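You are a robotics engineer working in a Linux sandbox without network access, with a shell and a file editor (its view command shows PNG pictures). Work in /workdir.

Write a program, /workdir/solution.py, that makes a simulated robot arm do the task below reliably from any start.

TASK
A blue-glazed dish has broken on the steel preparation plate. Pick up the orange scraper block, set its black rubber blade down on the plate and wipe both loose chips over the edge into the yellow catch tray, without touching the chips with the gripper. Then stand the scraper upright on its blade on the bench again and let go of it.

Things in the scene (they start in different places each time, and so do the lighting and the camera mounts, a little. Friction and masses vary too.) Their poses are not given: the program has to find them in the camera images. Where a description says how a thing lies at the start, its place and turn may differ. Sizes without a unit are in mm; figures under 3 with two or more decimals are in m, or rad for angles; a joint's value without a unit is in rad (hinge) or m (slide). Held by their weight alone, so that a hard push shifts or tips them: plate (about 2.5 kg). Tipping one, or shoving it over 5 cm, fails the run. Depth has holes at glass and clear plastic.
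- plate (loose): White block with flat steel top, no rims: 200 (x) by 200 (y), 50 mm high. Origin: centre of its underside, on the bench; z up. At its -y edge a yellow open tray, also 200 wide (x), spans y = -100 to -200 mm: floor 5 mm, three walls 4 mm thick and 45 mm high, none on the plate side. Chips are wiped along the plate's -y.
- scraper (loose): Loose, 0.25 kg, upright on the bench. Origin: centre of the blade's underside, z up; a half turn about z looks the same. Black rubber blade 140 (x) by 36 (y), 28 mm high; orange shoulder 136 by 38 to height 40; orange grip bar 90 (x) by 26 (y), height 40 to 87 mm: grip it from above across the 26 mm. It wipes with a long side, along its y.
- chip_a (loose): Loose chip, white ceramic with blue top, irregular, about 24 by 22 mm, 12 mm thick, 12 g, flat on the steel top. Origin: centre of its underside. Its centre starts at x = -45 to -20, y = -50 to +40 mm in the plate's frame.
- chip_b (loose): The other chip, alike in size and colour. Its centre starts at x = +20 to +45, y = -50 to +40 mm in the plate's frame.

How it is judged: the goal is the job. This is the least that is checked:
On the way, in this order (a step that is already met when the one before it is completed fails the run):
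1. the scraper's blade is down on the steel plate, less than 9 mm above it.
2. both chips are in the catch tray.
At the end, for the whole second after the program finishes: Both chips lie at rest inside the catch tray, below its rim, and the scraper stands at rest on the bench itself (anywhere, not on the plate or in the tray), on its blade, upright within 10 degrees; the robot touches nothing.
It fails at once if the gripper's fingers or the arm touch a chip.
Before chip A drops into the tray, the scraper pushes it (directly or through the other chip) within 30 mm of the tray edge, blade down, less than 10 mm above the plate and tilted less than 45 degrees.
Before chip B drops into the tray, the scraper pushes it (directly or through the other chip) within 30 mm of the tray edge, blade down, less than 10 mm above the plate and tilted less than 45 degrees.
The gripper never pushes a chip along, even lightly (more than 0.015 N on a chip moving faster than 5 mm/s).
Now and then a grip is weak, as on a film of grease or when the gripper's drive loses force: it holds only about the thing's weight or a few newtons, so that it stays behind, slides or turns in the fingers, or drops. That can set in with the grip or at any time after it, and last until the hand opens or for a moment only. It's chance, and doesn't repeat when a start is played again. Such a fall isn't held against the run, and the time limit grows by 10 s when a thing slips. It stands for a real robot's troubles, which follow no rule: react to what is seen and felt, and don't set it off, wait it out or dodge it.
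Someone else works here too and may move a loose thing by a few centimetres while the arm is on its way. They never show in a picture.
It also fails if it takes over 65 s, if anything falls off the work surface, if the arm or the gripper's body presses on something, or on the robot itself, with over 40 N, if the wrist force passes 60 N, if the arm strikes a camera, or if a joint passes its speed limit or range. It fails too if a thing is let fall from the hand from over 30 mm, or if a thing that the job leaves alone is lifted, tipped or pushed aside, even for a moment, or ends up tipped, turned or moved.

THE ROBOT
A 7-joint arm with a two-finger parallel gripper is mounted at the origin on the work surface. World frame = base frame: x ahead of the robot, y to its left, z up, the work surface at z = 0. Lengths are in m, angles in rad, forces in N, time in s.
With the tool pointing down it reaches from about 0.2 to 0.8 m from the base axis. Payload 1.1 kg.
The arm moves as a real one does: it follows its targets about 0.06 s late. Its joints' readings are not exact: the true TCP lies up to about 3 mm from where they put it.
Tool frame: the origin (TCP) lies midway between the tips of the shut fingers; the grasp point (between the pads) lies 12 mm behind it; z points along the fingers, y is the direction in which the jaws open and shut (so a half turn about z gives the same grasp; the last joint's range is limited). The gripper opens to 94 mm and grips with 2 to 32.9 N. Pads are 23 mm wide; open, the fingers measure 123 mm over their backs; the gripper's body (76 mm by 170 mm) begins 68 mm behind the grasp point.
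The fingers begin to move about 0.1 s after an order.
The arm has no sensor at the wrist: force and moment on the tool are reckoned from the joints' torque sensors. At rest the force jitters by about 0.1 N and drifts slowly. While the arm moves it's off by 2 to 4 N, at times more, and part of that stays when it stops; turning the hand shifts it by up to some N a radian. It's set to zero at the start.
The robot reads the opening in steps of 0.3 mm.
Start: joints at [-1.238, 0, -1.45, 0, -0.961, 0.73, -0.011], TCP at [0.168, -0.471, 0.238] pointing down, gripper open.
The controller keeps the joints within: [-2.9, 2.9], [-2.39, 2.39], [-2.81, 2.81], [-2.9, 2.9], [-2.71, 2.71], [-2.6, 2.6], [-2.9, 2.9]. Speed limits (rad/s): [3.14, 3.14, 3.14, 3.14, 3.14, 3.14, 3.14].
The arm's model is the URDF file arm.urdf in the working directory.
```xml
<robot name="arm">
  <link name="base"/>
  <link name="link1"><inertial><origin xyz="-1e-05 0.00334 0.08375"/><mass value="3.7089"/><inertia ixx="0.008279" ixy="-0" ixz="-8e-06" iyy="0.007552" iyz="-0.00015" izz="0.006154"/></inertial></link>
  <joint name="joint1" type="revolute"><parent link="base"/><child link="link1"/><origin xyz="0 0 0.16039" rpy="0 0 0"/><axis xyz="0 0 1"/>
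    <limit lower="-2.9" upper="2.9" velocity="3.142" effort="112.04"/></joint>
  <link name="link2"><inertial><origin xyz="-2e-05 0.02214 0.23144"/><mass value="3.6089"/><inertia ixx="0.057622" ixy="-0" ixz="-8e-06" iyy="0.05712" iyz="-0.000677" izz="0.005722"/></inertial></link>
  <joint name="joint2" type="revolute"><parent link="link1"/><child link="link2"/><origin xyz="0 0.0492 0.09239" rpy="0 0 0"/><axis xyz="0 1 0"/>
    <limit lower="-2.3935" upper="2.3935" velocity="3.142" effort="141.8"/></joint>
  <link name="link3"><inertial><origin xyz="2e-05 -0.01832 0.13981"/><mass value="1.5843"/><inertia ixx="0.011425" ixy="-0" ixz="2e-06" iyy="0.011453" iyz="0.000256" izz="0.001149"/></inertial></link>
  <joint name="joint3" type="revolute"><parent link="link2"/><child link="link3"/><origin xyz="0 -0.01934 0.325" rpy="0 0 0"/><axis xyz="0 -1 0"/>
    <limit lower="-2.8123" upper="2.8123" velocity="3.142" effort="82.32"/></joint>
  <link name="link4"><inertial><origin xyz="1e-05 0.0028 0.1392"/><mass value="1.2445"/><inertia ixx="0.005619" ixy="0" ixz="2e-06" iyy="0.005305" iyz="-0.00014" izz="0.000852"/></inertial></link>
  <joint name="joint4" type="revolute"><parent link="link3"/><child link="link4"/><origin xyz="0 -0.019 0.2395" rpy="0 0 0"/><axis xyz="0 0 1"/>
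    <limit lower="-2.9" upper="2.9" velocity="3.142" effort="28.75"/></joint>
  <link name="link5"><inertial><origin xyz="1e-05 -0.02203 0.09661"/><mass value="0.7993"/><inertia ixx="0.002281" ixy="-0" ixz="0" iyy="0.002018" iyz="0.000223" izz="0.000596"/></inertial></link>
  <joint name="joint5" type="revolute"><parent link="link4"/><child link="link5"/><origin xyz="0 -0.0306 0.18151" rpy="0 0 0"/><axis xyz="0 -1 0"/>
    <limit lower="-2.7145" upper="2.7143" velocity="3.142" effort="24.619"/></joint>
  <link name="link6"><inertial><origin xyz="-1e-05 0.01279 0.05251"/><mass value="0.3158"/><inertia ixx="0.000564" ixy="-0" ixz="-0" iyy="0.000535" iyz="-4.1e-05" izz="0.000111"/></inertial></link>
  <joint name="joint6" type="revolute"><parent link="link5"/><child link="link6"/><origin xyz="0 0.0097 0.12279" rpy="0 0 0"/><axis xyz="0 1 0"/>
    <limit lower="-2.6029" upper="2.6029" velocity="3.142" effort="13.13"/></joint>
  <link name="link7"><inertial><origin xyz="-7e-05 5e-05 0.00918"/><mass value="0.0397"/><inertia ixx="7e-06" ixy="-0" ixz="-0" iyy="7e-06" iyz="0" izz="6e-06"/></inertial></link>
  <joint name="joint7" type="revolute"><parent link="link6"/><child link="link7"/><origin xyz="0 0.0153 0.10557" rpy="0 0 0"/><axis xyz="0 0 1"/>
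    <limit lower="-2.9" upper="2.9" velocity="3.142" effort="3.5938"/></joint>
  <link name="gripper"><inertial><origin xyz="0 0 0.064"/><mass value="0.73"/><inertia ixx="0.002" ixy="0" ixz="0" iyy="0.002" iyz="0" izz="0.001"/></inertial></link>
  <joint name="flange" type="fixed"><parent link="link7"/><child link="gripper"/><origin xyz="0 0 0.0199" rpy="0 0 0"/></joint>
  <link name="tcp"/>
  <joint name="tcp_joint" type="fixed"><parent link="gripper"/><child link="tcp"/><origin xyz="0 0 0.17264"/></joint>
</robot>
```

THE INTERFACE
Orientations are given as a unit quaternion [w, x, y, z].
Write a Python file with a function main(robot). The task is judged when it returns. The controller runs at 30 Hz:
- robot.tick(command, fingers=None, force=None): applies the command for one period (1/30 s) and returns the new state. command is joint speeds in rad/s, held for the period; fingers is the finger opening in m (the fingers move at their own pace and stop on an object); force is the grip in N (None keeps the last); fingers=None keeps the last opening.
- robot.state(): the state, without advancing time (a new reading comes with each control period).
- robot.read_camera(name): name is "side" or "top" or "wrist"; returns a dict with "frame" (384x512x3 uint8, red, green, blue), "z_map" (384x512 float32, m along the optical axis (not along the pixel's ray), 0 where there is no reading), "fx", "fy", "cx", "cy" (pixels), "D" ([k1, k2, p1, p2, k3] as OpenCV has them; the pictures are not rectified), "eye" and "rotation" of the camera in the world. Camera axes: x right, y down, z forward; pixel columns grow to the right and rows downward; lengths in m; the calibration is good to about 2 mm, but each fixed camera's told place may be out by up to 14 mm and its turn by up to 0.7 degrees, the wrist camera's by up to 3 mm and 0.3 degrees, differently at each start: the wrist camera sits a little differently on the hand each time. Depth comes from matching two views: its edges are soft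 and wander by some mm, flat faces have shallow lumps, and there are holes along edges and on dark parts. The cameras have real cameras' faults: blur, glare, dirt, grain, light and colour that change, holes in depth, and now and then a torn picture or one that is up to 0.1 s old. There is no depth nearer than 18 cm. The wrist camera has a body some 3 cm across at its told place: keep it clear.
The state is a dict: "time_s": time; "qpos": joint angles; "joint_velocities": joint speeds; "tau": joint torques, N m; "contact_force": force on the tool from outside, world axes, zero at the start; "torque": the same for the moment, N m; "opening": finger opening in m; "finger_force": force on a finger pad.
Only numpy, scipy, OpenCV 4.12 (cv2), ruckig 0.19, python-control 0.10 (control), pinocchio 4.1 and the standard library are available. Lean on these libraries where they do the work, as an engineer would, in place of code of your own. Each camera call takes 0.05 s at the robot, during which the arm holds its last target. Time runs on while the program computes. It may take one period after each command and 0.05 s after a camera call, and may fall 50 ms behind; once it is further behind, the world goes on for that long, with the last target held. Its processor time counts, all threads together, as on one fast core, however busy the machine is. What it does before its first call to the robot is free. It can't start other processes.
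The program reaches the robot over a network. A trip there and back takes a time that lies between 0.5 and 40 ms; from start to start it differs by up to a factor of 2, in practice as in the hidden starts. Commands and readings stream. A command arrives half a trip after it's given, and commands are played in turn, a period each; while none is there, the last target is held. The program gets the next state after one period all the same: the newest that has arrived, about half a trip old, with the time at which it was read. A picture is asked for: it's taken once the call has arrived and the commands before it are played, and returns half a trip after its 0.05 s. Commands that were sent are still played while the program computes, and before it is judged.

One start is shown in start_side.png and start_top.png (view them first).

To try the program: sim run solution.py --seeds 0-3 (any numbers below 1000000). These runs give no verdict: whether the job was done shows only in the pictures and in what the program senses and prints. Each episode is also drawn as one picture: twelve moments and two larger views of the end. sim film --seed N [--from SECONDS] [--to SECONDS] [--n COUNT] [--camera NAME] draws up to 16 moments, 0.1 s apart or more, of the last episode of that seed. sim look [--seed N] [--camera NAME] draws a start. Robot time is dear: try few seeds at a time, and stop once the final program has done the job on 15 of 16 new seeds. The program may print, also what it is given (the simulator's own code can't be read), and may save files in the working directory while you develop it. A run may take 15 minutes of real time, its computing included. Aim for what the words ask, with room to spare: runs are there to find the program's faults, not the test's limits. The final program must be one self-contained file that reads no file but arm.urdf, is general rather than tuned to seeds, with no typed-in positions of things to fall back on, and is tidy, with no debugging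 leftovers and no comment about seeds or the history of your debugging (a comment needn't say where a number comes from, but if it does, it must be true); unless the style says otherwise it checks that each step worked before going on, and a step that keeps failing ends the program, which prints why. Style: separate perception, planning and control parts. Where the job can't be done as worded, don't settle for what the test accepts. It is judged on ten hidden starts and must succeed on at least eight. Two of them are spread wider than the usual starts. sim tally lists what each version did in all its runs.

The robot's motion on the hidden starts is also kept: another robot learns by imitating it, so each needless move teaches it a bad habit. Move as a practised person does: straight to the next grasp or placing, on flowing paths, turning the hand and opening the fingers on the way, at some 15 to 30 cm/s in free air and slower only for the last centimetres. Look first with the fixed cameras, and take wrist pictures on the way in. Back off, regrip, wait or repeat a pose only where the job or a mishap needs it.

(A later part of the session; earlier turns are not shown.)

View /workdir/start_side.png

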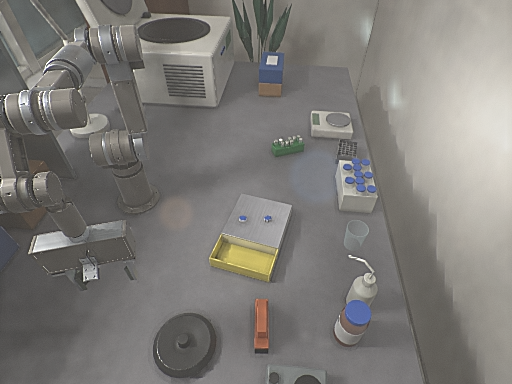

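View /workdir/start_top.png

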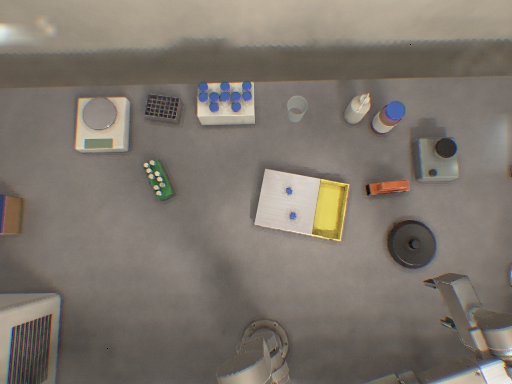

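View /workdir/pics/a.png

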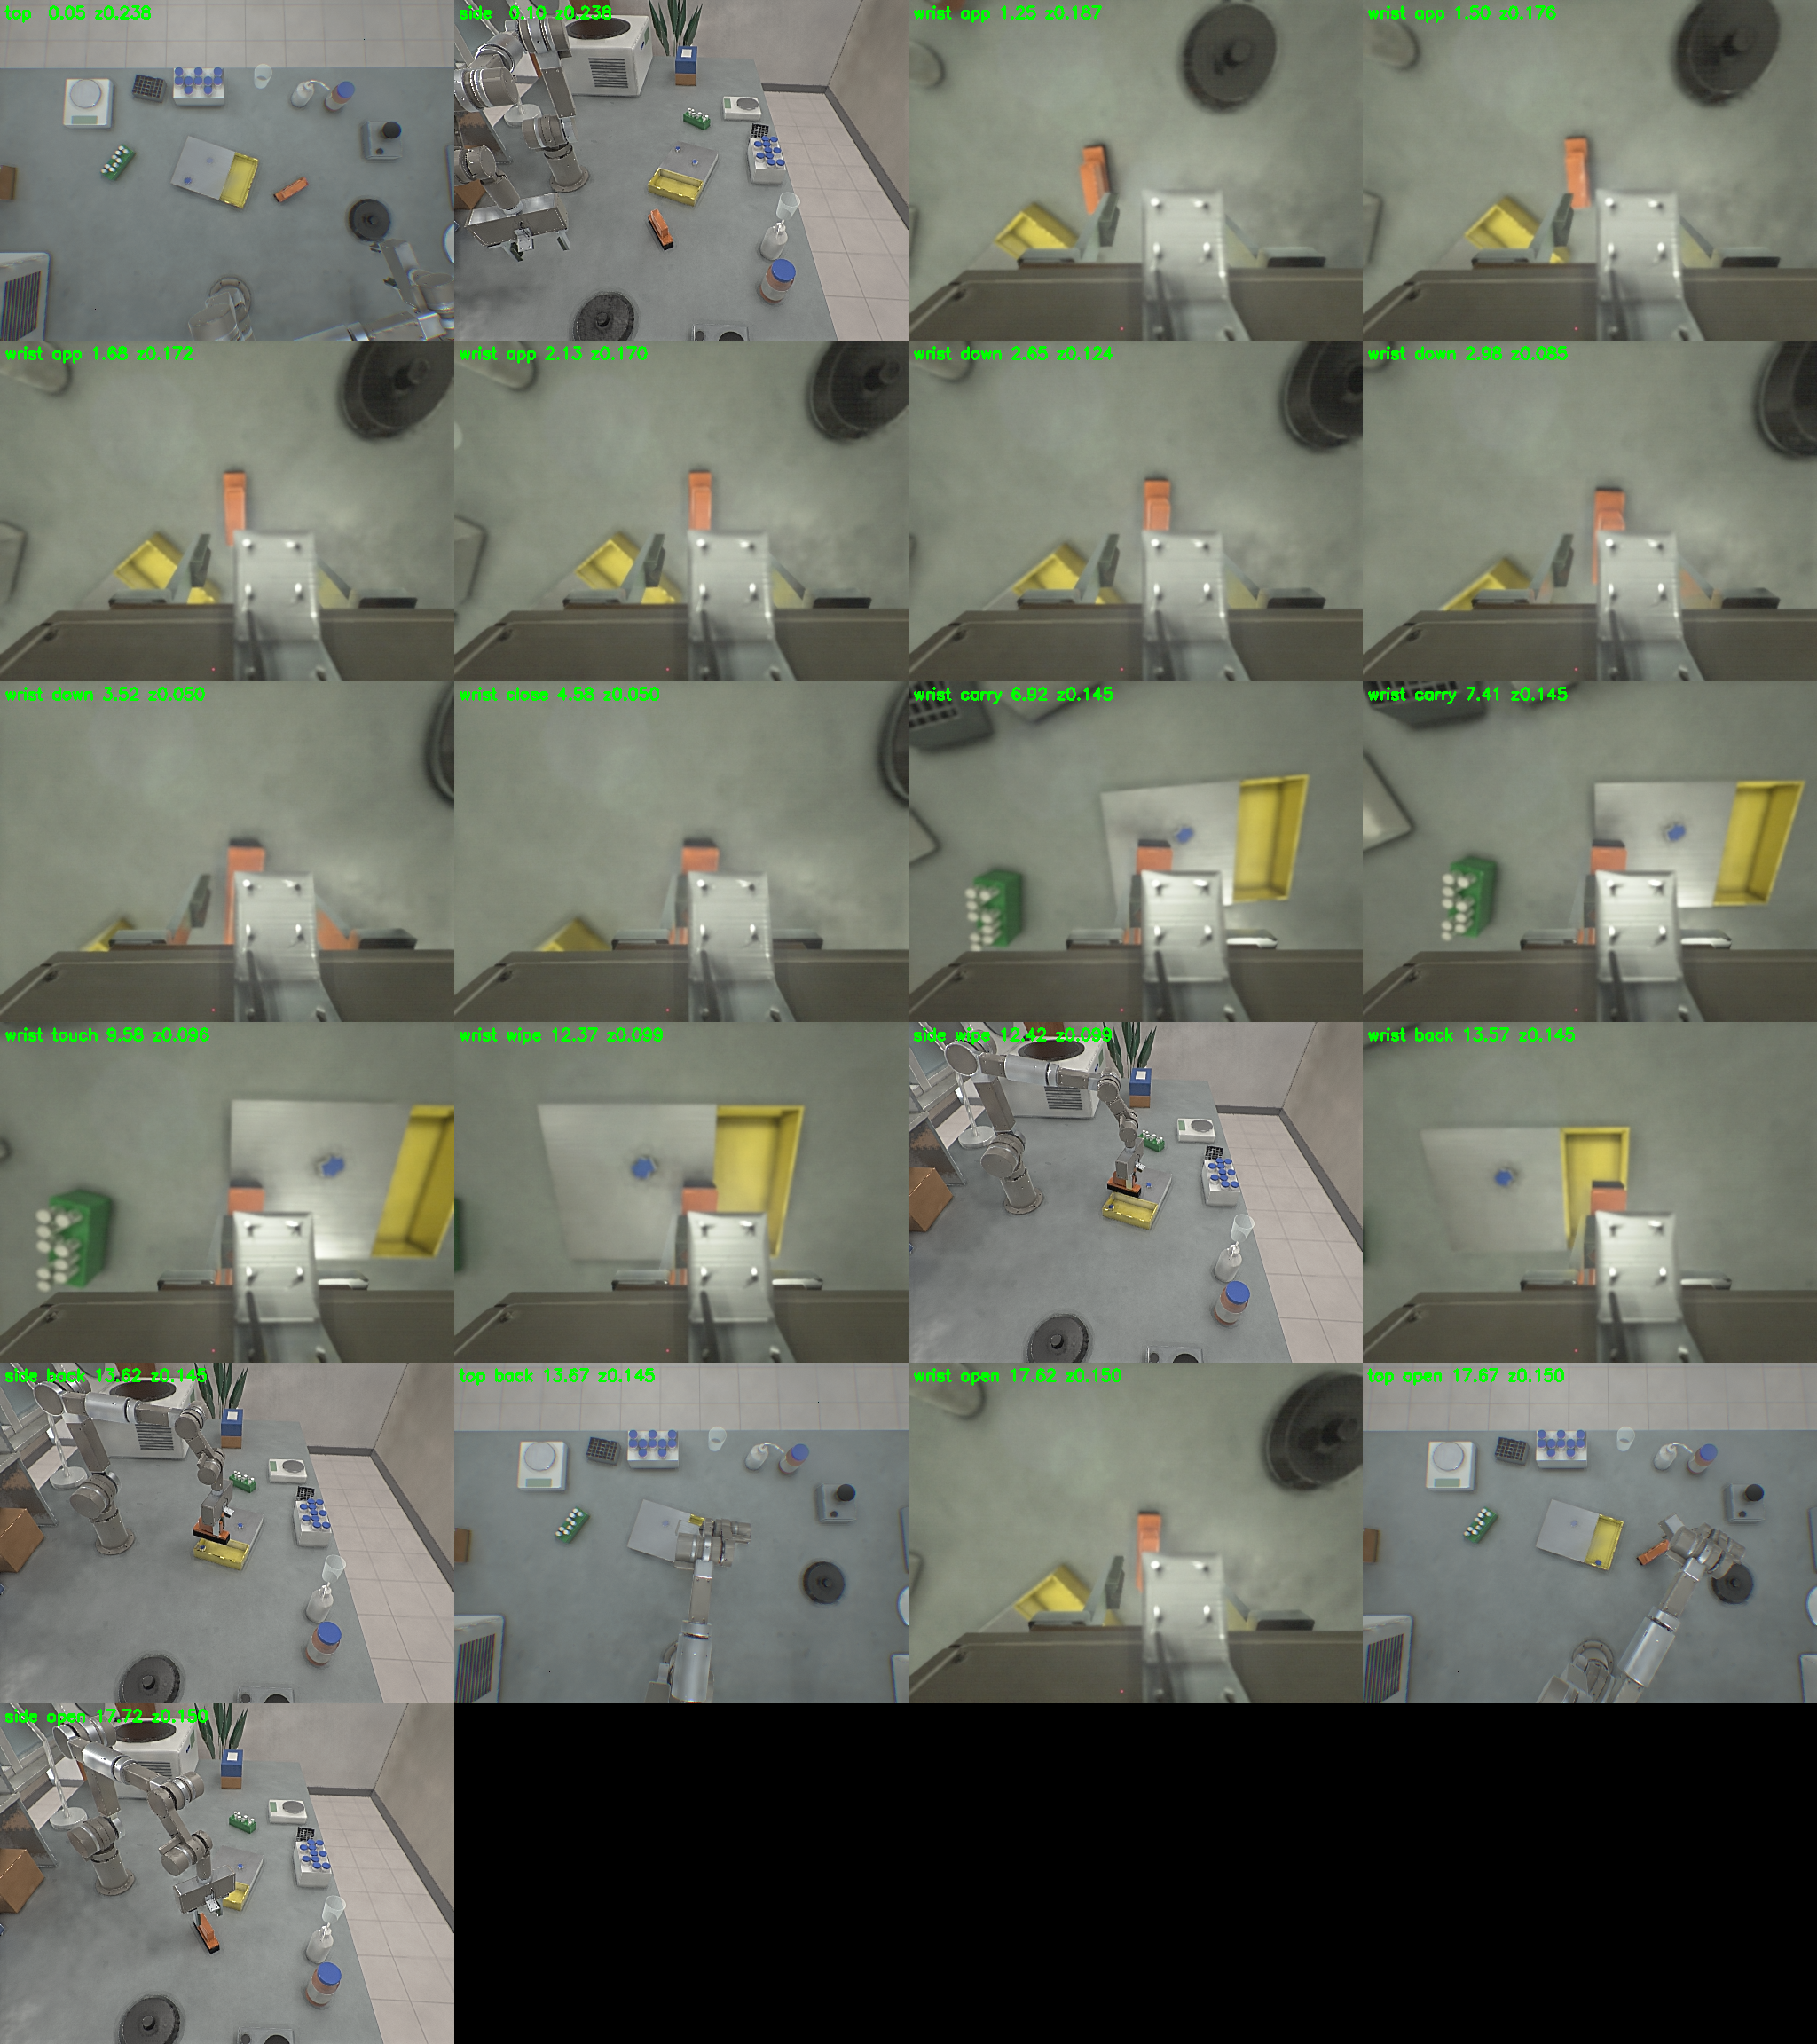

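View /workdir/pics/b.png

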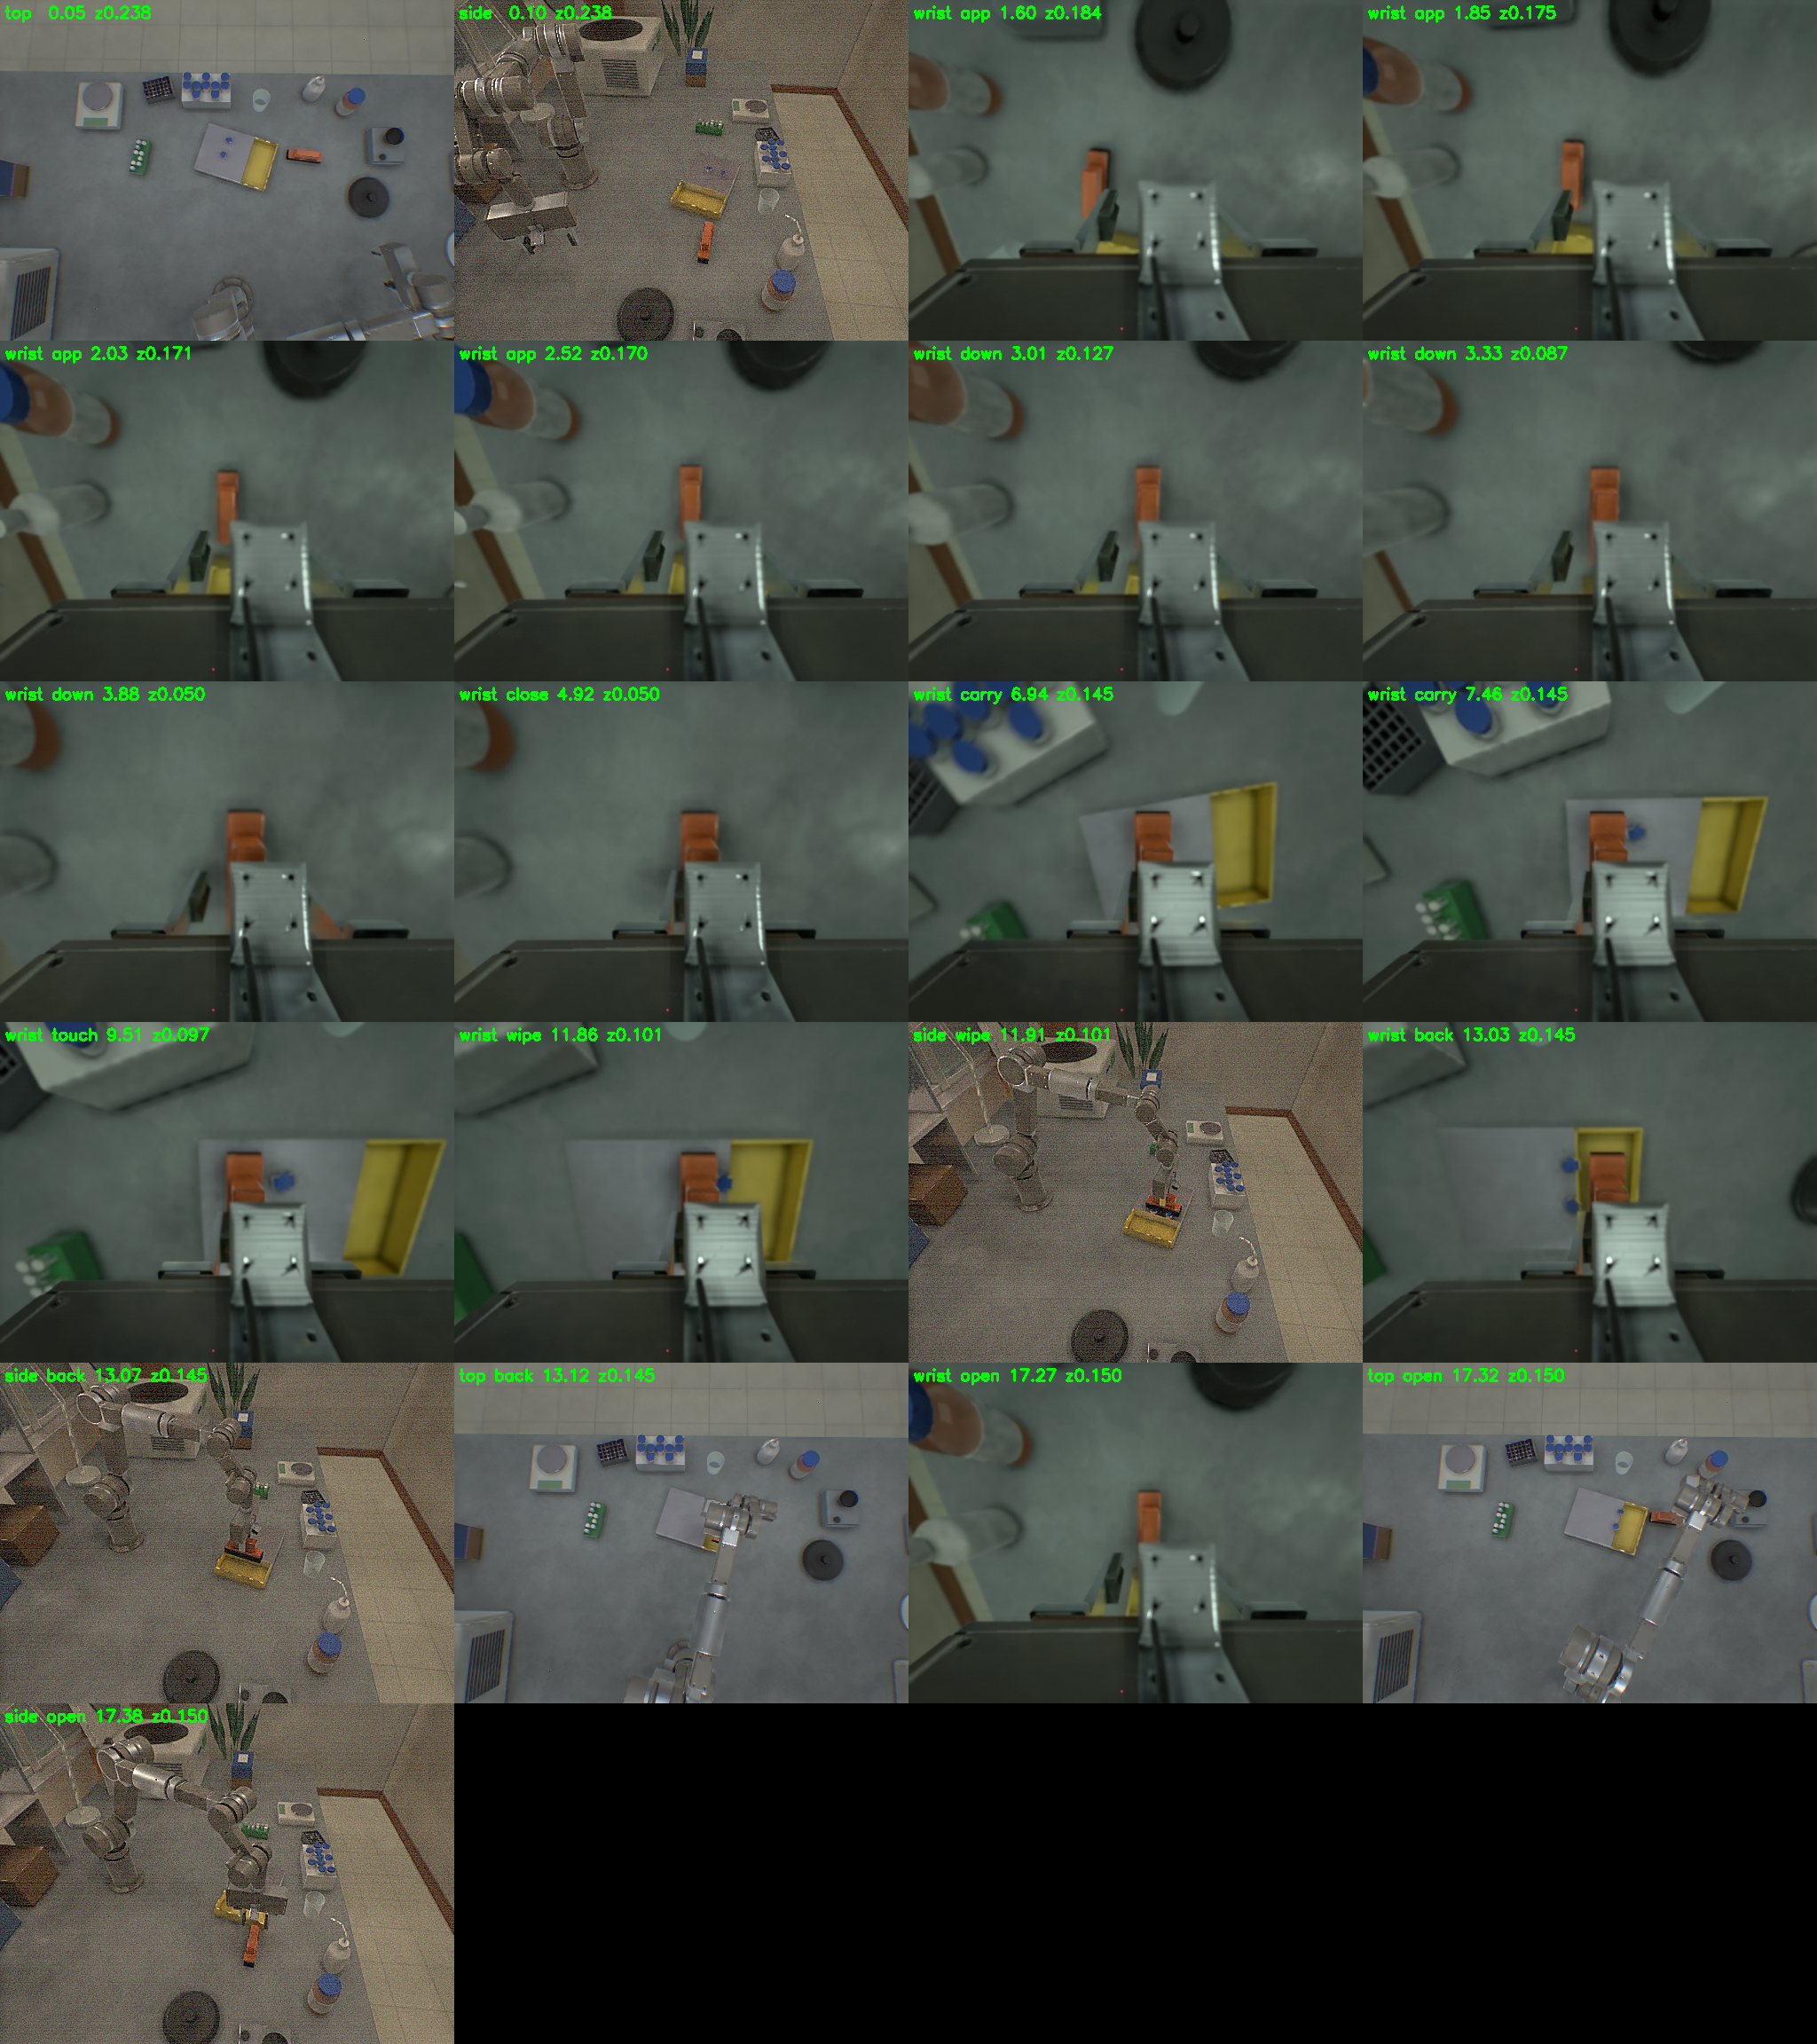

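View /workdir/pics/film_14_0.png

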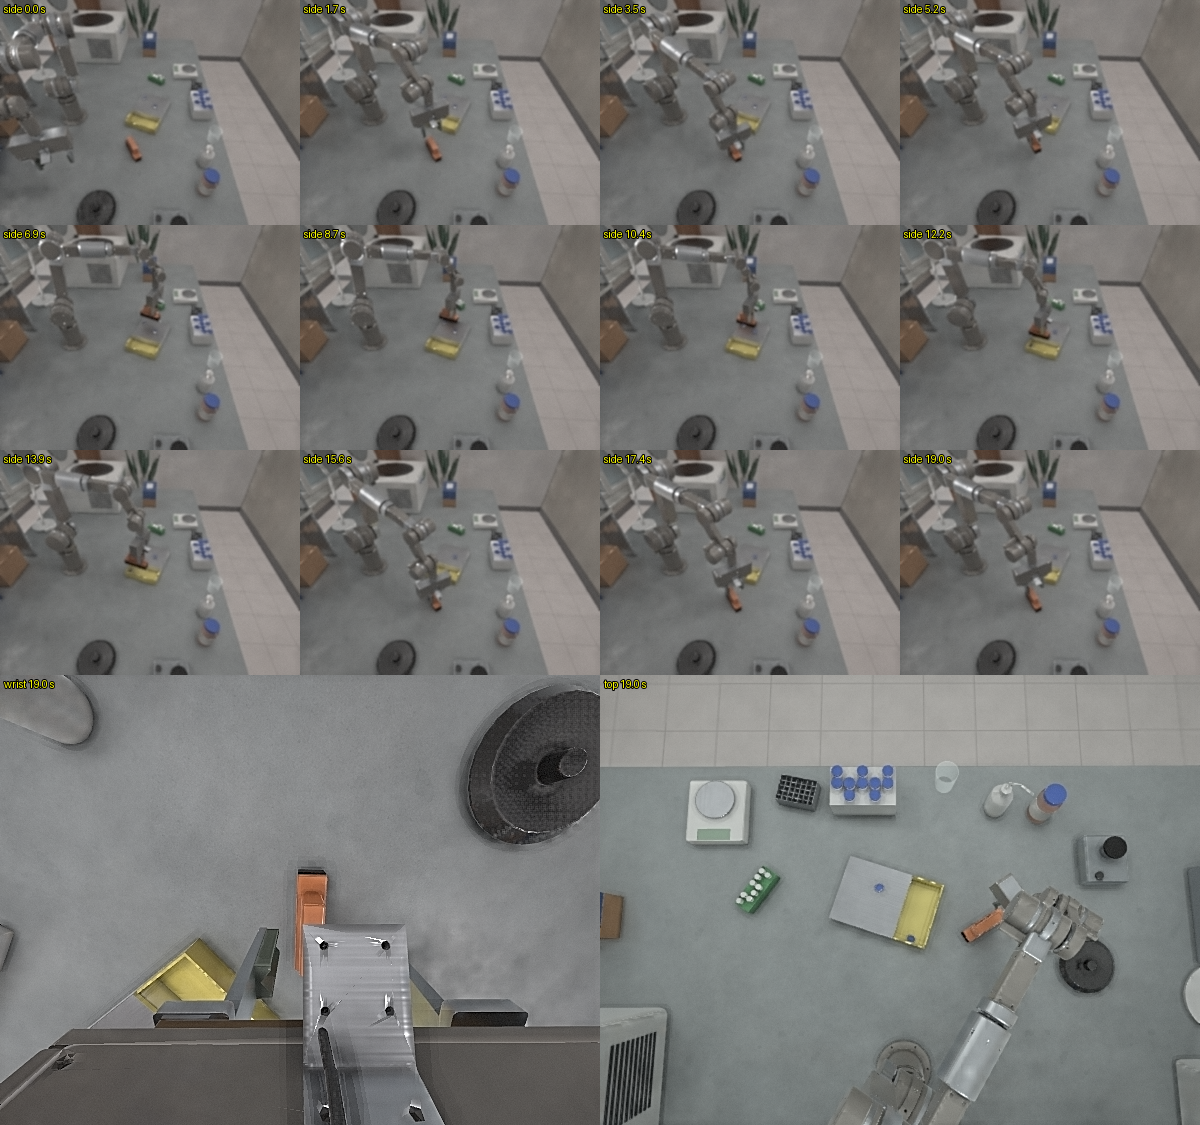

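```bash
cd /workdir; cat > plot.py <<'E'
import pickle,sys,numpy as np,matplotlib;matplotlib.use('Agg');import matplotlib.pyplot as P
fs=sys.argv[1:];fig,A=P.subplots(6,len(fs),figsize=(10*len(fs),16),squeeze=False,sharex='col')
for j,f in enumerate(fs):
    log=pickle.load(open(f,'rb'))[0];g=lambda k:np.array([l[k] for l in log]);t=g('time_s');a=A[:,j]
    a[0].plot(t,g('contact_force'));a[0].set_title(f);a[1].plot(t,g('torque'));a[2].plot(t,g('tcp')[:,2],t,g('pose')[:,2],t,g('opening'));a[3].plot(t,(g('tcp')-g('pose')[:,:3])*1e3);a[3].set_ylim(-5,5);a[4].plot(t,g('finger_force'))
    a[5].plot(t[1:],np.linalg.norm(np.diff(g('tcp'),axis=0),axis=1)/np.maximum(np.diff(t),1e-3))
    for x in a:x.grid()
P.tight_layout();P.savefig('pics/p.png',dpi=90)
E
python3 plot.py data/x_347590.pkl data/x_322887.pkl
python3 - <<'E'
import pickle,numpy as np
np.set_printoptions(precision=2,suppress=True,linewidth=200)
log,pics=pickle.load(open('/workdir/data/x_322887.pkl','rb'))
for l in log:
    if l['tag'] in('touch','wipe') or (l['tag']=='close' and l['time_s']<4.6):print(l['tag'],round(l['time_s'],2),l['pose'][:3]*1e3,l['tcp']*1e3,l['contact_force'],l['torque'],round(l['opening']*1e3,1),round(l['finger_force'],1))
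E
```

View /workdir/pics/p.png

```text
close 3.91 [ 569.88 -291.83   50.  ] [ 569.97 -291.28   48.98] [ 0.55  3.49 -0.38] [ 0.57 -0.06  0.13] 70.1 0.0
close 3.94 [ 569.88 -291.83   50.  ] [ 569.88 -291.35   48.92] [0.44 3.12 0.17] [ 0.46 -0.05  0.11] 70.1 0.0
close 3.98 [ 569.88 -291.83   50.  ] [ 569.87 -291.48   48.98] [0.35 3.12 0.36] [ 0.46 -0.05  0.12] 70.1 0.0
close 4.01 [ 569.88 -291.83   50.  ] [ 569.83 -291.55   48.94] [0.33 2.94 0.02] [ 0.45 -0.07  0.11] 67.5 0.0
close 4.04 [ 569.88 -291.83   50.  ] [ 569.82 -291.59   48.95] [0.4  3.06 0.13] [ 0.48 -0.09  0.12] 63.0 0.0
close 4.08 [ 569.88 -291.83   50.  ] [ 569.77 -291.64   48.95] [0.36 3.05 0.15] [ 0.47 -0.06  0.11] 57.3 0.0
close 4.11 [ 569.88 -291.83   50.  ] [ 569.77 -291.66   48.97] [0.29 2.82 0.43] [ 0.42 -0.08  0.1 ] 51.0 0.0
close 4.14 [ 569.88 -291.83   50.  ] [ 569.73 -291.66   48.9 ] [0.6  2.92 0.53] [ 0.42 -0.11  0.12] 44.7 0.0
close 4.17 [ 569.88 -291.83   50.  ] [ 569.73 -291.7    48.95] [0.17 2.8  0.52] [ 0.4  -0.04  0.08] 37.9 0.0
close 4.21 [ 569.88 -291.83   50.  ] [ 569.72 -291.69   48.93] [0.51 2.76 0.4 ] [ 0.39 -0.09  0.11] 31.1 0.0
close 4.24 [ 569.88 -291.83   50.  ] [ 569.81 -291.75   48.99] [ 1.15  2.32 -1.55] [ 0.39 -0.19  0.14] 25.9 30.0
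close 4.28 [ 569.88 -291.83   50.  ] [ 569.77 -291.79   48.97] [0.86 2.23 0.19] [ 0.32 -0.14  0.08] 25.9 30.0
close 4.31 [ 569.88 -291.83   50.  ] [ 569.77 -291.77   48.95] [0.76 2.06 0.44] [ 0.31 -0.14  0.06] 25.9 30.0
close 4.34 [ 569.88 -291.83   50.  ] [ 569.8  -291.75   48.98] [1.07 2.19 0.25] [ 0.3  -0.17  0.07] 25.9 30.0
close 4.38 [ 569.88 -291.83   50.  ] [ 569.76 -291.76   48.96] [0.94 2.2  0.45] [ 0.29 -0.15  0.08] 25.9 30.0
close 4.41 [ 569.88 -291.83   50.  ] [ 569.78 -291.76   48.97] [0.94 2.09 0.36] [ 0.31 -0.15  0.07] 25.9 30.0
close 4.44 [ 569.88 -291.83   50.  ] [ 569.78 -291.75   48.94] [0.95 2.17 0.29] [ 0.31 -0.16  0.06] 25.9 30.0
close 4.47 [ 569.88 -291.83   50.  ] [ 569.77 -291.76   48.96] [0.89 2.11 0.42] [ 0.31 -0.14  0.08] 25.9 30.0
close 4.51 [ 569.88 -291.83   50.  ] [ 569.78 -291.72   48.96] [1.08 2.15 0.21] [ 0.3  -0.14  0.06] 25.9 30.0
close 4.54 [ 569.88 -291.83   50.  ] [ 569.77 -291.73   48.95] [0.86 2.15 0.29] [ 0.3  -0.16  0.09] 25.9 30.0
close 4.58 [ 569.88 -291.83   50.  ] [ 569.78 -291.76   48.96] [0.84 2.05 0.5 ] [ 0.32 -0.16  0.06] 25.9 30.0
touch 8.12 [607.06  77.84 107.96] [607.21  78.68 107.89] [ 4.36 -0.7  -3.21] [-0.13 -0.63 -0.11] 25.9 30.0
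touch 8.16 [607.06  77.84 107.69] [607.37  78.68 107.85] [ 4.75 -0.01 -3.96] [-0.02 -0.65 -0.1 ] 25.9 30.0
touch 8.19 [607.06  77.84 107.29] [607.49  78.73 107.91] [ 4.87  0.26 -3.41] [ 0.01 -0.71 -0.1 ] 25.9 30.0
touch 8.22 [607.06  77.84 106.89] [607.65  78.75 107.87] [ 4.98  0.8  -3.61] [ 0.08 -0.7  -0.07] 25.9 30.0
touch 8.26 [607.06  77.84 106.49] [607.89  78.79 107.89] [ 4.87  0.69 -3.01] [ 0.06 -0.72 -0.08] 25.9 30.0
touch 8.29 [607.06  77.84 106.09] [608.15  78.79 107.9 ] [ 4.51  0.12 -2.65] [ 0.03 -0.69 -0.08] 25.9 30.0
touch 8.32 [607.06  77.84 105.69] [608.25  78.81 107.64] [ 3.98  0.52 -2.7 ] [ 0.05 -0.61 -0.06] 25.9 30.0
touch 8.36 [607.06  77.84 105.29] [608.15  78.78 107.29] [ 4.33  0.35 -2.92] [ 0.01 -0.65 -0.07] 25.9 30.0
touch 8.39 [607.06  77.84 104.89] [608.    78.78 106.95] [ 4.68  0.4  -2.88] [ 0.04 -0.71 -0.08] 25.9 30.0
touch 8.43 [607.06  77.84 104.49] [607.87  78.78 106.59] [ 4.22  0.44 -3.01] [ 0.05 -0.65 -0.05] 25.9 30.0
touch 8.46 [607.06  77.84 104.09] [607.83  78.77 106.27] [ 3.76  0.16 -3.39] [ 0.02 -0.54 -0.06] 25.9 30.0
touch 8.49 [607.06  77.84 103.69] [607.84  78.75 106.  ] [ 4.15  0.52 -3.01] [ 0.04 -0.61 -0.06] 25.9 30.0
touch 8.53 [607.06  77.84 103.29] [607.88  78.76 105.73] [ 4.3   0.06 -3.28] [-0.01 -0.6  -0.08] 25.9 30.0
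touch 8.56 [607.06  77.84 102.89] [607.92  78.79 105.26] [ 4.75 -0.67 -3.44] [-0.12 -0.67 -0.14] 25.9 30.0
touch 8.59 [607.06  77.84 102.49] [607.89  78.8  104.68] [ 4.39 -1.08 -3.39] [-0.17 -0.62 -0.15] 25.9 30.0
touch 8.62 [607.06  77.84 102.09] [607.79  78.75 104.07] [ 4.47 -1.53 -2.82] [-0.25 -0.68 -0.18] 25.9 30.0
touch 8.66 [607.06  77.84 101.69] [607.72  78.74 103.52] [ 4.66 -2.05 -2.79] [-0.33 -0.7  -0.19] 25.9 30.0
touch 8.69 [607.06  77.84 101.29] [607.62  78.73 102.94] [ 4.94 -1.49 -2.82] [-0.25 -0.74 -0.18] 25.9 30.0
touch 8.72 [607.06  77.84 100.89] [607.58  78.74 102.42] [ 4.12 -1.57 -2.83] [-0.25 -0.63 -0.17] 25.9 30.0
touch 8.76 [607.06  77.84 100.49] [607.57  78.75 101.97] [ 3.91 -1.76 -3.51] [-0.29 -0.55 -0.16] 25.9 30.0
touch 8.79 [607.06  77.84 100.09] [607.56  78.72 101.52] [ 3.67 -1.43 -2.95] [-0.22 -0.56 -0.15] 25.9 30.0
touch 8.82 [607.06  77.84  99.69] [607.57  78.74 101.12] [ 3.6  -2.6  -3.19] [-0.4  -0.52 -0.22] 25.9 30.0
touch 8.86 [607.06  77.84  99.29] [607.58  78.73 100.71] [ 3.68 -2.46 -3.13] [-0.36 -0.53 -0.19] 25.9 30.0
touch 8.89 [607.06  77.84  98.89] [607.59  78.71 100.31] [ 4.33 -1.52 -2.01] [-0.22 -0.77 -0.18] 25.9 30.0
touch 8.93 [607.06  77.84  98.49] [607.6   78.75  99.91] [ 3.51 -2.2  -1.98] [-0.33 -0.55 -0.19] 25.9 30.0
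touch 8.96 [607.06  77.84  98.09] [607.61  78.74  99.52] [ 4.27 -1.91 -2.19] [-0.29 -0.66 -0.2 ] 25.9 30.0
touch 8.99 [607.06  77.84  97.69] [607.68  78.74  99.17] [ 4.57 -1.33 -1.  ] [-0.22 -0.57 -0.12] 25.9 30.0
touch 9.03 [607.06  77.84  97.29] [607.75  78.72  99.04] [ 4.1  -1.67  0.93] [-0.28 -0.38 -0.1 ] 25.9 30.0
touch 9.06 [607.06  77.84  96.89] [607.8   78.73  99.05] [ 3.96 -2.03  1.57] [-0.35 -0.32 -0.13] 25.9 30.0
touch 9.09 [607.06  77.84  96.89] [607.84  78.74  98.99] [ 3.88 -2.42  2.56] [-0.39 -0.2  -0.13] 25.9 30.0
touch 9.12 [607.06  77.84  96.89] [607.86  78.72  98.98] [ 3.71 -2.39  3.16] [-0.39 -0.18 -0.11] 25.9 30.0
touch 9.16 [607.06  77.84  96.89] [607.85  78.73  98.95] [ 3.49 -2.23  3.43] [-0.39 -0.16 -0.12] 25.9 30.0
touch 9.19 [607.06  77.84  96.89] [607.86  78.72  98.91] [ 3.33 -1.92  3.61] [-0.31 -0.1  -0.08] 25.9 30.0
touch 9.22 [607.06  77.84  96.89] [607.87  78.65  98.95] [ 3.39 -0.24  4.97] [ 0.08 -0.12 -0.11] 25.9 30.0
touch 9.26 [607.06  77.84  96.89] [607.85  78.61  98.91] [ 2.83 -0.55  5.23] [-0.06 -0.05 -0.07] 25.9 30.0
touch 9.29 [607.06  77.84  96.89] [607.89  78.59  98.93] [ 2.4  -0.52  5.39] [-0.01  0.04 -0.11] 25.9 30.0
touch 9.32 [607.06  77.84  96.89] [607.87  78.58  98.93] [ 2.24 -0.41  6.07] [ 0.01  0.05 -0.07] 25.9 30.0
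touch 9.36 [607.06  77.84  96.89] [607.85  78.58  98.91] [ 2.17 -0.25  6.49] [ 0.03  0.1  -0.06] 25.9 30.0
touch 9.39 [607.06  77.84  96.89] [607.85  78.57  98.94] [ 2.07 -0.34  6.6 ] [ 0.04  0.1  -0.08] 25.9 30.0
touch 9.43 [607.06  77.84  96.89] [607.84  78.55  98.9 ] [ 1.96 -0.03  6.7 ] [ 0.04  0.11 -0.06] 25.9 30.0
touch 9.46 [607.06  77.84  96.89] [607.85  78.57  98.91] [ 1.8  -0.32  6.69] [ 0.03  0.12 -0.09] 25.9 30.0
wipe 9.54 [607.05  77.8   96.89] [607.85  78.57  98.94] [ 1.65 -0.14  6.76] [ 0.03  0.11 -0.07] 25.9 30.0
wipe 9.57 [606.96  77.5   96.89] [607.87  78.58  98.94] [ 1.91 -0.25  6.83] [ 0.03  0.1  -0.09] 25.9 30.0
wipe 9.61 [606.71  76.69  96.89] [607.84  78.52  98.93] [1.69 0.58 7.69] [ 0.2   0.13 -0.1 ] 25.9 30.0
wipe 9.64 [606.25  75.17  96.89] [607.83  78.51  98.91] [ 1.64  2.5  14.15] [ 0.53  0.14 -0.15] 25.9 30.0
wipe 9.68 [605.61  73.05  97.09] [607.83  78.39  98.91] [ 0.34  5.68 21.15] [ 1.11  0.35 -0.16] 25.9 30.0
wipe 9.71 [604.87  70.59  97.29] [607.88  78.11  98.97] [-0.05  6.97 19.72] [ 1.44  0.4  -0.26] 25.9 30.0
wipe 9.74 [604.09  68.04  97.49] [608.17  77.32  99.  ] [ 1.99  7.71 17.17] [ 1.7   0.04 -0.44] 25.9 30.0
wipe 9.78 [603.32  65.49  97.69] [608.5   75.76  99.04] [ 4.22  9.89 15.35] [ 2.14 -0.32 -0.41] 25.9 30.0
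wipe 9.81 [602.55  62.94  97.89] [608.55  73.59  99.1 ] [ 6.4   7.84 14.69] [ 1.85 -0.66 -0.48] 25.9 30.0
wipe 9.84 [601.77  60.39  98.09] [608.21  70.85  99.07] [ 5.76  7.4  14.19] [ 1.66 -0.59 -0.25] 25.9 30.0
wipe 9.88 [601.    57.83  98.29] [607.72  68.1   99.08] [ 4.85  5.68 14.12] [ 1.38 -0.49 -0.28] 25.9 30.0
wipe 9.91 [600.23  55.28  98.49] [607.2   65.36  99.07] [ 5.03  7.09 12.05] [ 1.6  -0.47 -0.16] 25.9 30.0
wipe 9.94 [599.45  52.73  98.69] [606.68  62.65  99.08] [ 6.    6.43 11.91] [ 1.48 -0.61 -0.25] 25.9 30.0
wipe 9.97 [598.68  50.18  98.89] [606.16  60.02  99.08] [ 7.38  6.25 10.97] [ 1.45 -0.81 -0.3 ] 25.9 30.0
wipe 10.01 [597.91  47.63  99.09] [605.58  57.37  99.1 ] [4.57 6.21 9.7 ] [ 1.44 -0.31 -0.22] 25.9 30.0
wipe 10.04 [597.13  45.07  99.29] [604.84  54.69  99.1 ] [5.17 5.59 9.27] [ 1.28 -0.46 -0.14] 25.9 30.0
wipe 10.07 [596.36  42.52  99.49] [603.91  51.94  99.09] [ 6.51  5.86 10.09] [ 1.32 -0.71 -0.14] 25.9 30.0
wipe 10.11 [595.59  39.97  99.69] [602.97  49.28  99.11] [5.79 3.36 8.72] [ 0.9  -0.57 -0.27] 25.9 30.0
wipe 10.14 [594.81  37.42  99.89] [602.06  46.61  99.12] [ 5.52  4.91 10.16] [ 1.15 -0.63 -0.17] 25.9 30.0
wipe 10.18 [594.04  34.87 100.09] [601.13  43.96  99.09] [6.16 5.02 8.6 ] [ 1.16 -0.72 -0.16] 25.9 30.0
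wipe 10.21 [593.27  32.31 100.29] [600.22  41.31  99.08] [6.37 4.87 8.14] [ 1.1  -0.74 -0.18] 25.9 30.0
wipe 10.24 [592.5   29.76 100.29] [599.31  38.69  99.08] [5.4  3.93 6.53] [ 0.89 -0.57 -0.21] 25.9 30.0
wipe 10.28 [591.72  27.21 100.29] [598.5   36.11  99.08] [4.28 4.5  8.43] [ 1.05 -0.54 -0.16] 25.9 30.0
wipe 10.31 [590.95  24.66 100.49] [597.7   33.54  99.06] [5.88 4.   7.99] [ 0.99 -0.72 -0.18] 25.9 30.0
wipe 10.34 [590.18  22.1  100.49] [596.89  30.94  99.07] [5.03 3.5  7.9 ] [ 0.91 -0.64 -0.19] 25.9 30.0
wipe 10.38 [589.4   19.55 100.49] [596.06  28.33  99.07] [4.69 3.93 6.95] [ 0.93 -0.53 -0.19] 25.9 30.0
wipe 10.41 [588.63  17.   100.49] [595.28  25.78  99.06] [4.32 3.52 8.09] [ 0.9  -0.58 -0.2 ] 25.9 30.0
wipe 10.44 [587.86  14.45 100.49] [594.5   23.22  99.05] [5.05 4.47 8.15] [ 1.05 -0.65 -0.15] 25.9 30.0
wipe 10.47 [587.08  11.9  100.49] [593.74  20.64  99.06] [5.54 4.87 9.26] [ 1.15 -0.81 -0.16] 25.9 30.0
wipe 10.51 [586.31   9.34 100.69] [592.97  18.07  99.06] [5.46 4.7  7.1 ] [ 1.07 -0.7  -0.15] 25.9 30.0
wipe 10.54 [585.54   6.79 100.69] [592.12  15.48  99.07] [5.1  4.42 6.08] [ 1.   -0.57 -0.12] 25.9 30.0
wipe 10.57 [584.76   4.24 100.69] [591.32  12.87  99.07] [5.94 4.99 6.79] [ 1.09 -0.75 -0.13] 25.9 30.0
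wipe 10.61 [583.99   1.69 100.69] [590.51  10.31  99.05] [4.79 5.25 7.42] [ 1.13 -0.6  -0.09] 25.9 30.0
wipe 10.64 [583.22  -0.86 100.69] [589.75   7.71  99.06] [5.7  4.   6.54] [ 0.96 -0.69 -0.18] 25.9 30.0
wipe 10.68 [582.45  -3.42 100.69] [588.98   5.15  99.07] [6.03 4.99 7.7 ] [ 1.13 -0.79 -0.12] 25.9 30.0
wipe 10.71 [581.67  -5.97 100.69] [588.23   2.56  99.07] [5.   4.63 6.2 ] [ 1.03 -0.55 -0.14] 25.9 30.0
wipe 10.74 [580.9   -8.52 100.69] [587.46   0.01  99.07] [4.24 4.57 6.77] [ 1.05 -0.5  -0.11] 25.9 30.0
wipe 10.78 [580.13 -11.07 100.69] [586.66  -2.58  99.01] [4.79 3.6  7.17] [ 0.92 -0.56 -0.19] 25.9 30.0
wipe 10.81 [579.35 -13.63 100.69] [585.91  -5.16  99.06] [5.83 4.13 8.4 ] [ 1.03 -0.84 -0.18] 25.9 30.0
wipe 10.84 [578.58 -16.18 100.89] [585.14  -7.73  99.08] [4.99 3.71 7.5 ] [ 0.92 -0.65 -0.17] 25.9 30.0
wipe 10.88 [577.81 -18.73 100.89] [584.31 -10.33  99.08] [5.82 5.28 6.94] [ 1.13 -0.8  -0.09] 25.9 30.0
wipe 10.91 [577.03 -21.28 100.89] [583.46 -12.93  99.07] [5.18 4.87 7.18] [ 1.08 -0.7  -0.1 ] 25.9 30.0
wipe 10.94 [576.26 -23.83 100.89] [582.68 -15.52  99.07] [5.74 4.89 6.14] [ 1.07 -0.71 -0.11] 25.9 30.0
wipe 10.97 [575.49 -26.39 100.89] [581.92 -18.08  99.06] [6.08 4.89 6.96] [ 1.07 -0.81 -0.13] 25.9 30.0
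wipe 11.01 [574.71 -28.94 100.89] [581.14 -20.64  99.05] [5.25 3.9  7.  ] [ 0.91 -0.71 -0.2 ] 25.9 30.0
wipe 11.04 [573.94 -31.49 100.89] [580.37 -23.21  99.08] [6.31 4.61 6.95] [ 1.02 -0.9  -0.16] 25.9 30.0
wipe 11.07 [573.17 -34.04 100.89] [579.61 -25.8   99.07] [5.6  4.44 6.65] [ 0.99 -0.7  -0.16] 25.9 30.0
wipe 11.11 [572.39 -36.59 100.89] [578.84 -28.36  99.08] [4.95 4.1  6.45] [ 0.96 -0.62 -0.16] 25.9 30.0
wipe 11.14 [571.62 -39.15 100.89] [578.05 -30.95  99.07] [5.48 3.83 7.7 ] [ 0.95 -0.75 -0.18] 25.9 30.0
wipe 11.18 [570.85 -41.7  100.89] [577.29 -33.52  99.07] [5.92 4.64 7.34] [ 1.05 -0.78 -0.15] 25.9 30.0
wipe 11.21 [570.08 -44.25 100.89] [576.53 -36.09  99.04] [5.02 3.96 7.89] [ 0.96 -0.71 -0.16] 25.9 30.0
wipe 11.24 [569.3  -46.8  100.89] [575.75 -38.66  99.05] [4.34 4.72 6.86] [ 1.05 -0.58 -0.12] 25.9 30.0
wipe 11.28 [568.53 -49.35 100.89] [574.98 -41.23  99.04] [4.96 4.84 6.86] [ 1.08 -0.64 -0.11] 25.9 30.0
wipe 11.31 [567.78 -51.82 100.89] [574.23 -43.82  99.06] [4.91 4.63 6.96] [ 1.05 -0.61 -0.11] 25.9 30.0
wipe 11.34 [567.13 -53.97 100.89] [573.44 -46.34  99.04] [5.54 3.9  8.3 ] [ 0.96 -0.84 -0.16] 25.9 30.0
wipe 11.38 [566.65 -55.54 101.09] [572.73 -48.72  99.06] [4.71 5.16 7.29] [ 1.11 -0.68 -0.04] 25.9 30.0
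wipe 11.41 [566.4  -56.39 101.09] [572.08 -50.71  99.06] [5.01 3.57 4.99] [ 0.82 -0.62 -0.11] 25.9 30.0
wipe 11.44 [566.3  -56.72 101.09] [571.59 -52.16  99.04] [5.17 3.79 6.29] [ 0.89 -0.71 -0.12] 25.9 30.0
wipe 11.47 [566.28 -56.77 101.09] [571.34 -52.93  99.06] [5.76 3.68 6.5 ] [ 0.87 -0.8  -0.15] 25.9 30.0
wipe 11.51 [566.28 -56.77 101.09] [571.25 -53.25  99.05] [5.48 4.   6.28] [ 0.94 -0.76 -0.13] 25.9 30.0
wipe 11.54 [566.28 -56.77 101.09] [571.24 -53.28  99.04] [5.23 4.2  6.14] [ 0.92 -0.71 -0.16] 25.9 30.0
wipe 11.57 [566.28 -56.77 101.09] [571.22 -53.26  99.01] [5.23 4.09 6.05] [ 0.92 -0.71 -0.16] 25.9 30.0
wipe 11.61 [566.28 -56.77 101.09] [571.22 -53.27  99.03] [5.37 4.08 6.21] [ 0.94 -0.72 -0.15] 25.9 30.0
wipe 11.64 [566.28 -56.77 101.09] [571.22 -53.28  99.05] [5.46 4.16 6.08] [ 0.93 -0.73 -0.16] 25.9 30.0
wipe 11.68 [566.28 -56.77 101.09] [571.25 -53.26  99.04] [5.41 4.06 6.2 ] [ 0.93 -0.73 -0.12] 25.9 30.0
wipe 11.71 [566.28 -56.77 101.09] [571.24 -53.27  99.06] [5.69 4.11 6.12] [ 0.94 -0.73 -0.16] 25.9 30.0
wipe 11.74 [566.28 -56.77 101.09] [571.22 -53.28  99.04] [5.39 4.24 6.27] [ 0.94 -0.74 -0.18] 25.9 30.0
wipe 11.78 [566.28 -56.77 101.09] [571.23 -53.28  99.05] [5.46 4.17 6.03] [ 0.93 -0.74 -0.14] 25.9 30.0
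wipe 11.81 [566.28 -56.77 101.09] [571.23 -53.29  99.04] [5.64 4.23 6.35] [ 0.92 -0.74 -0.16] 25.9 30.0
```

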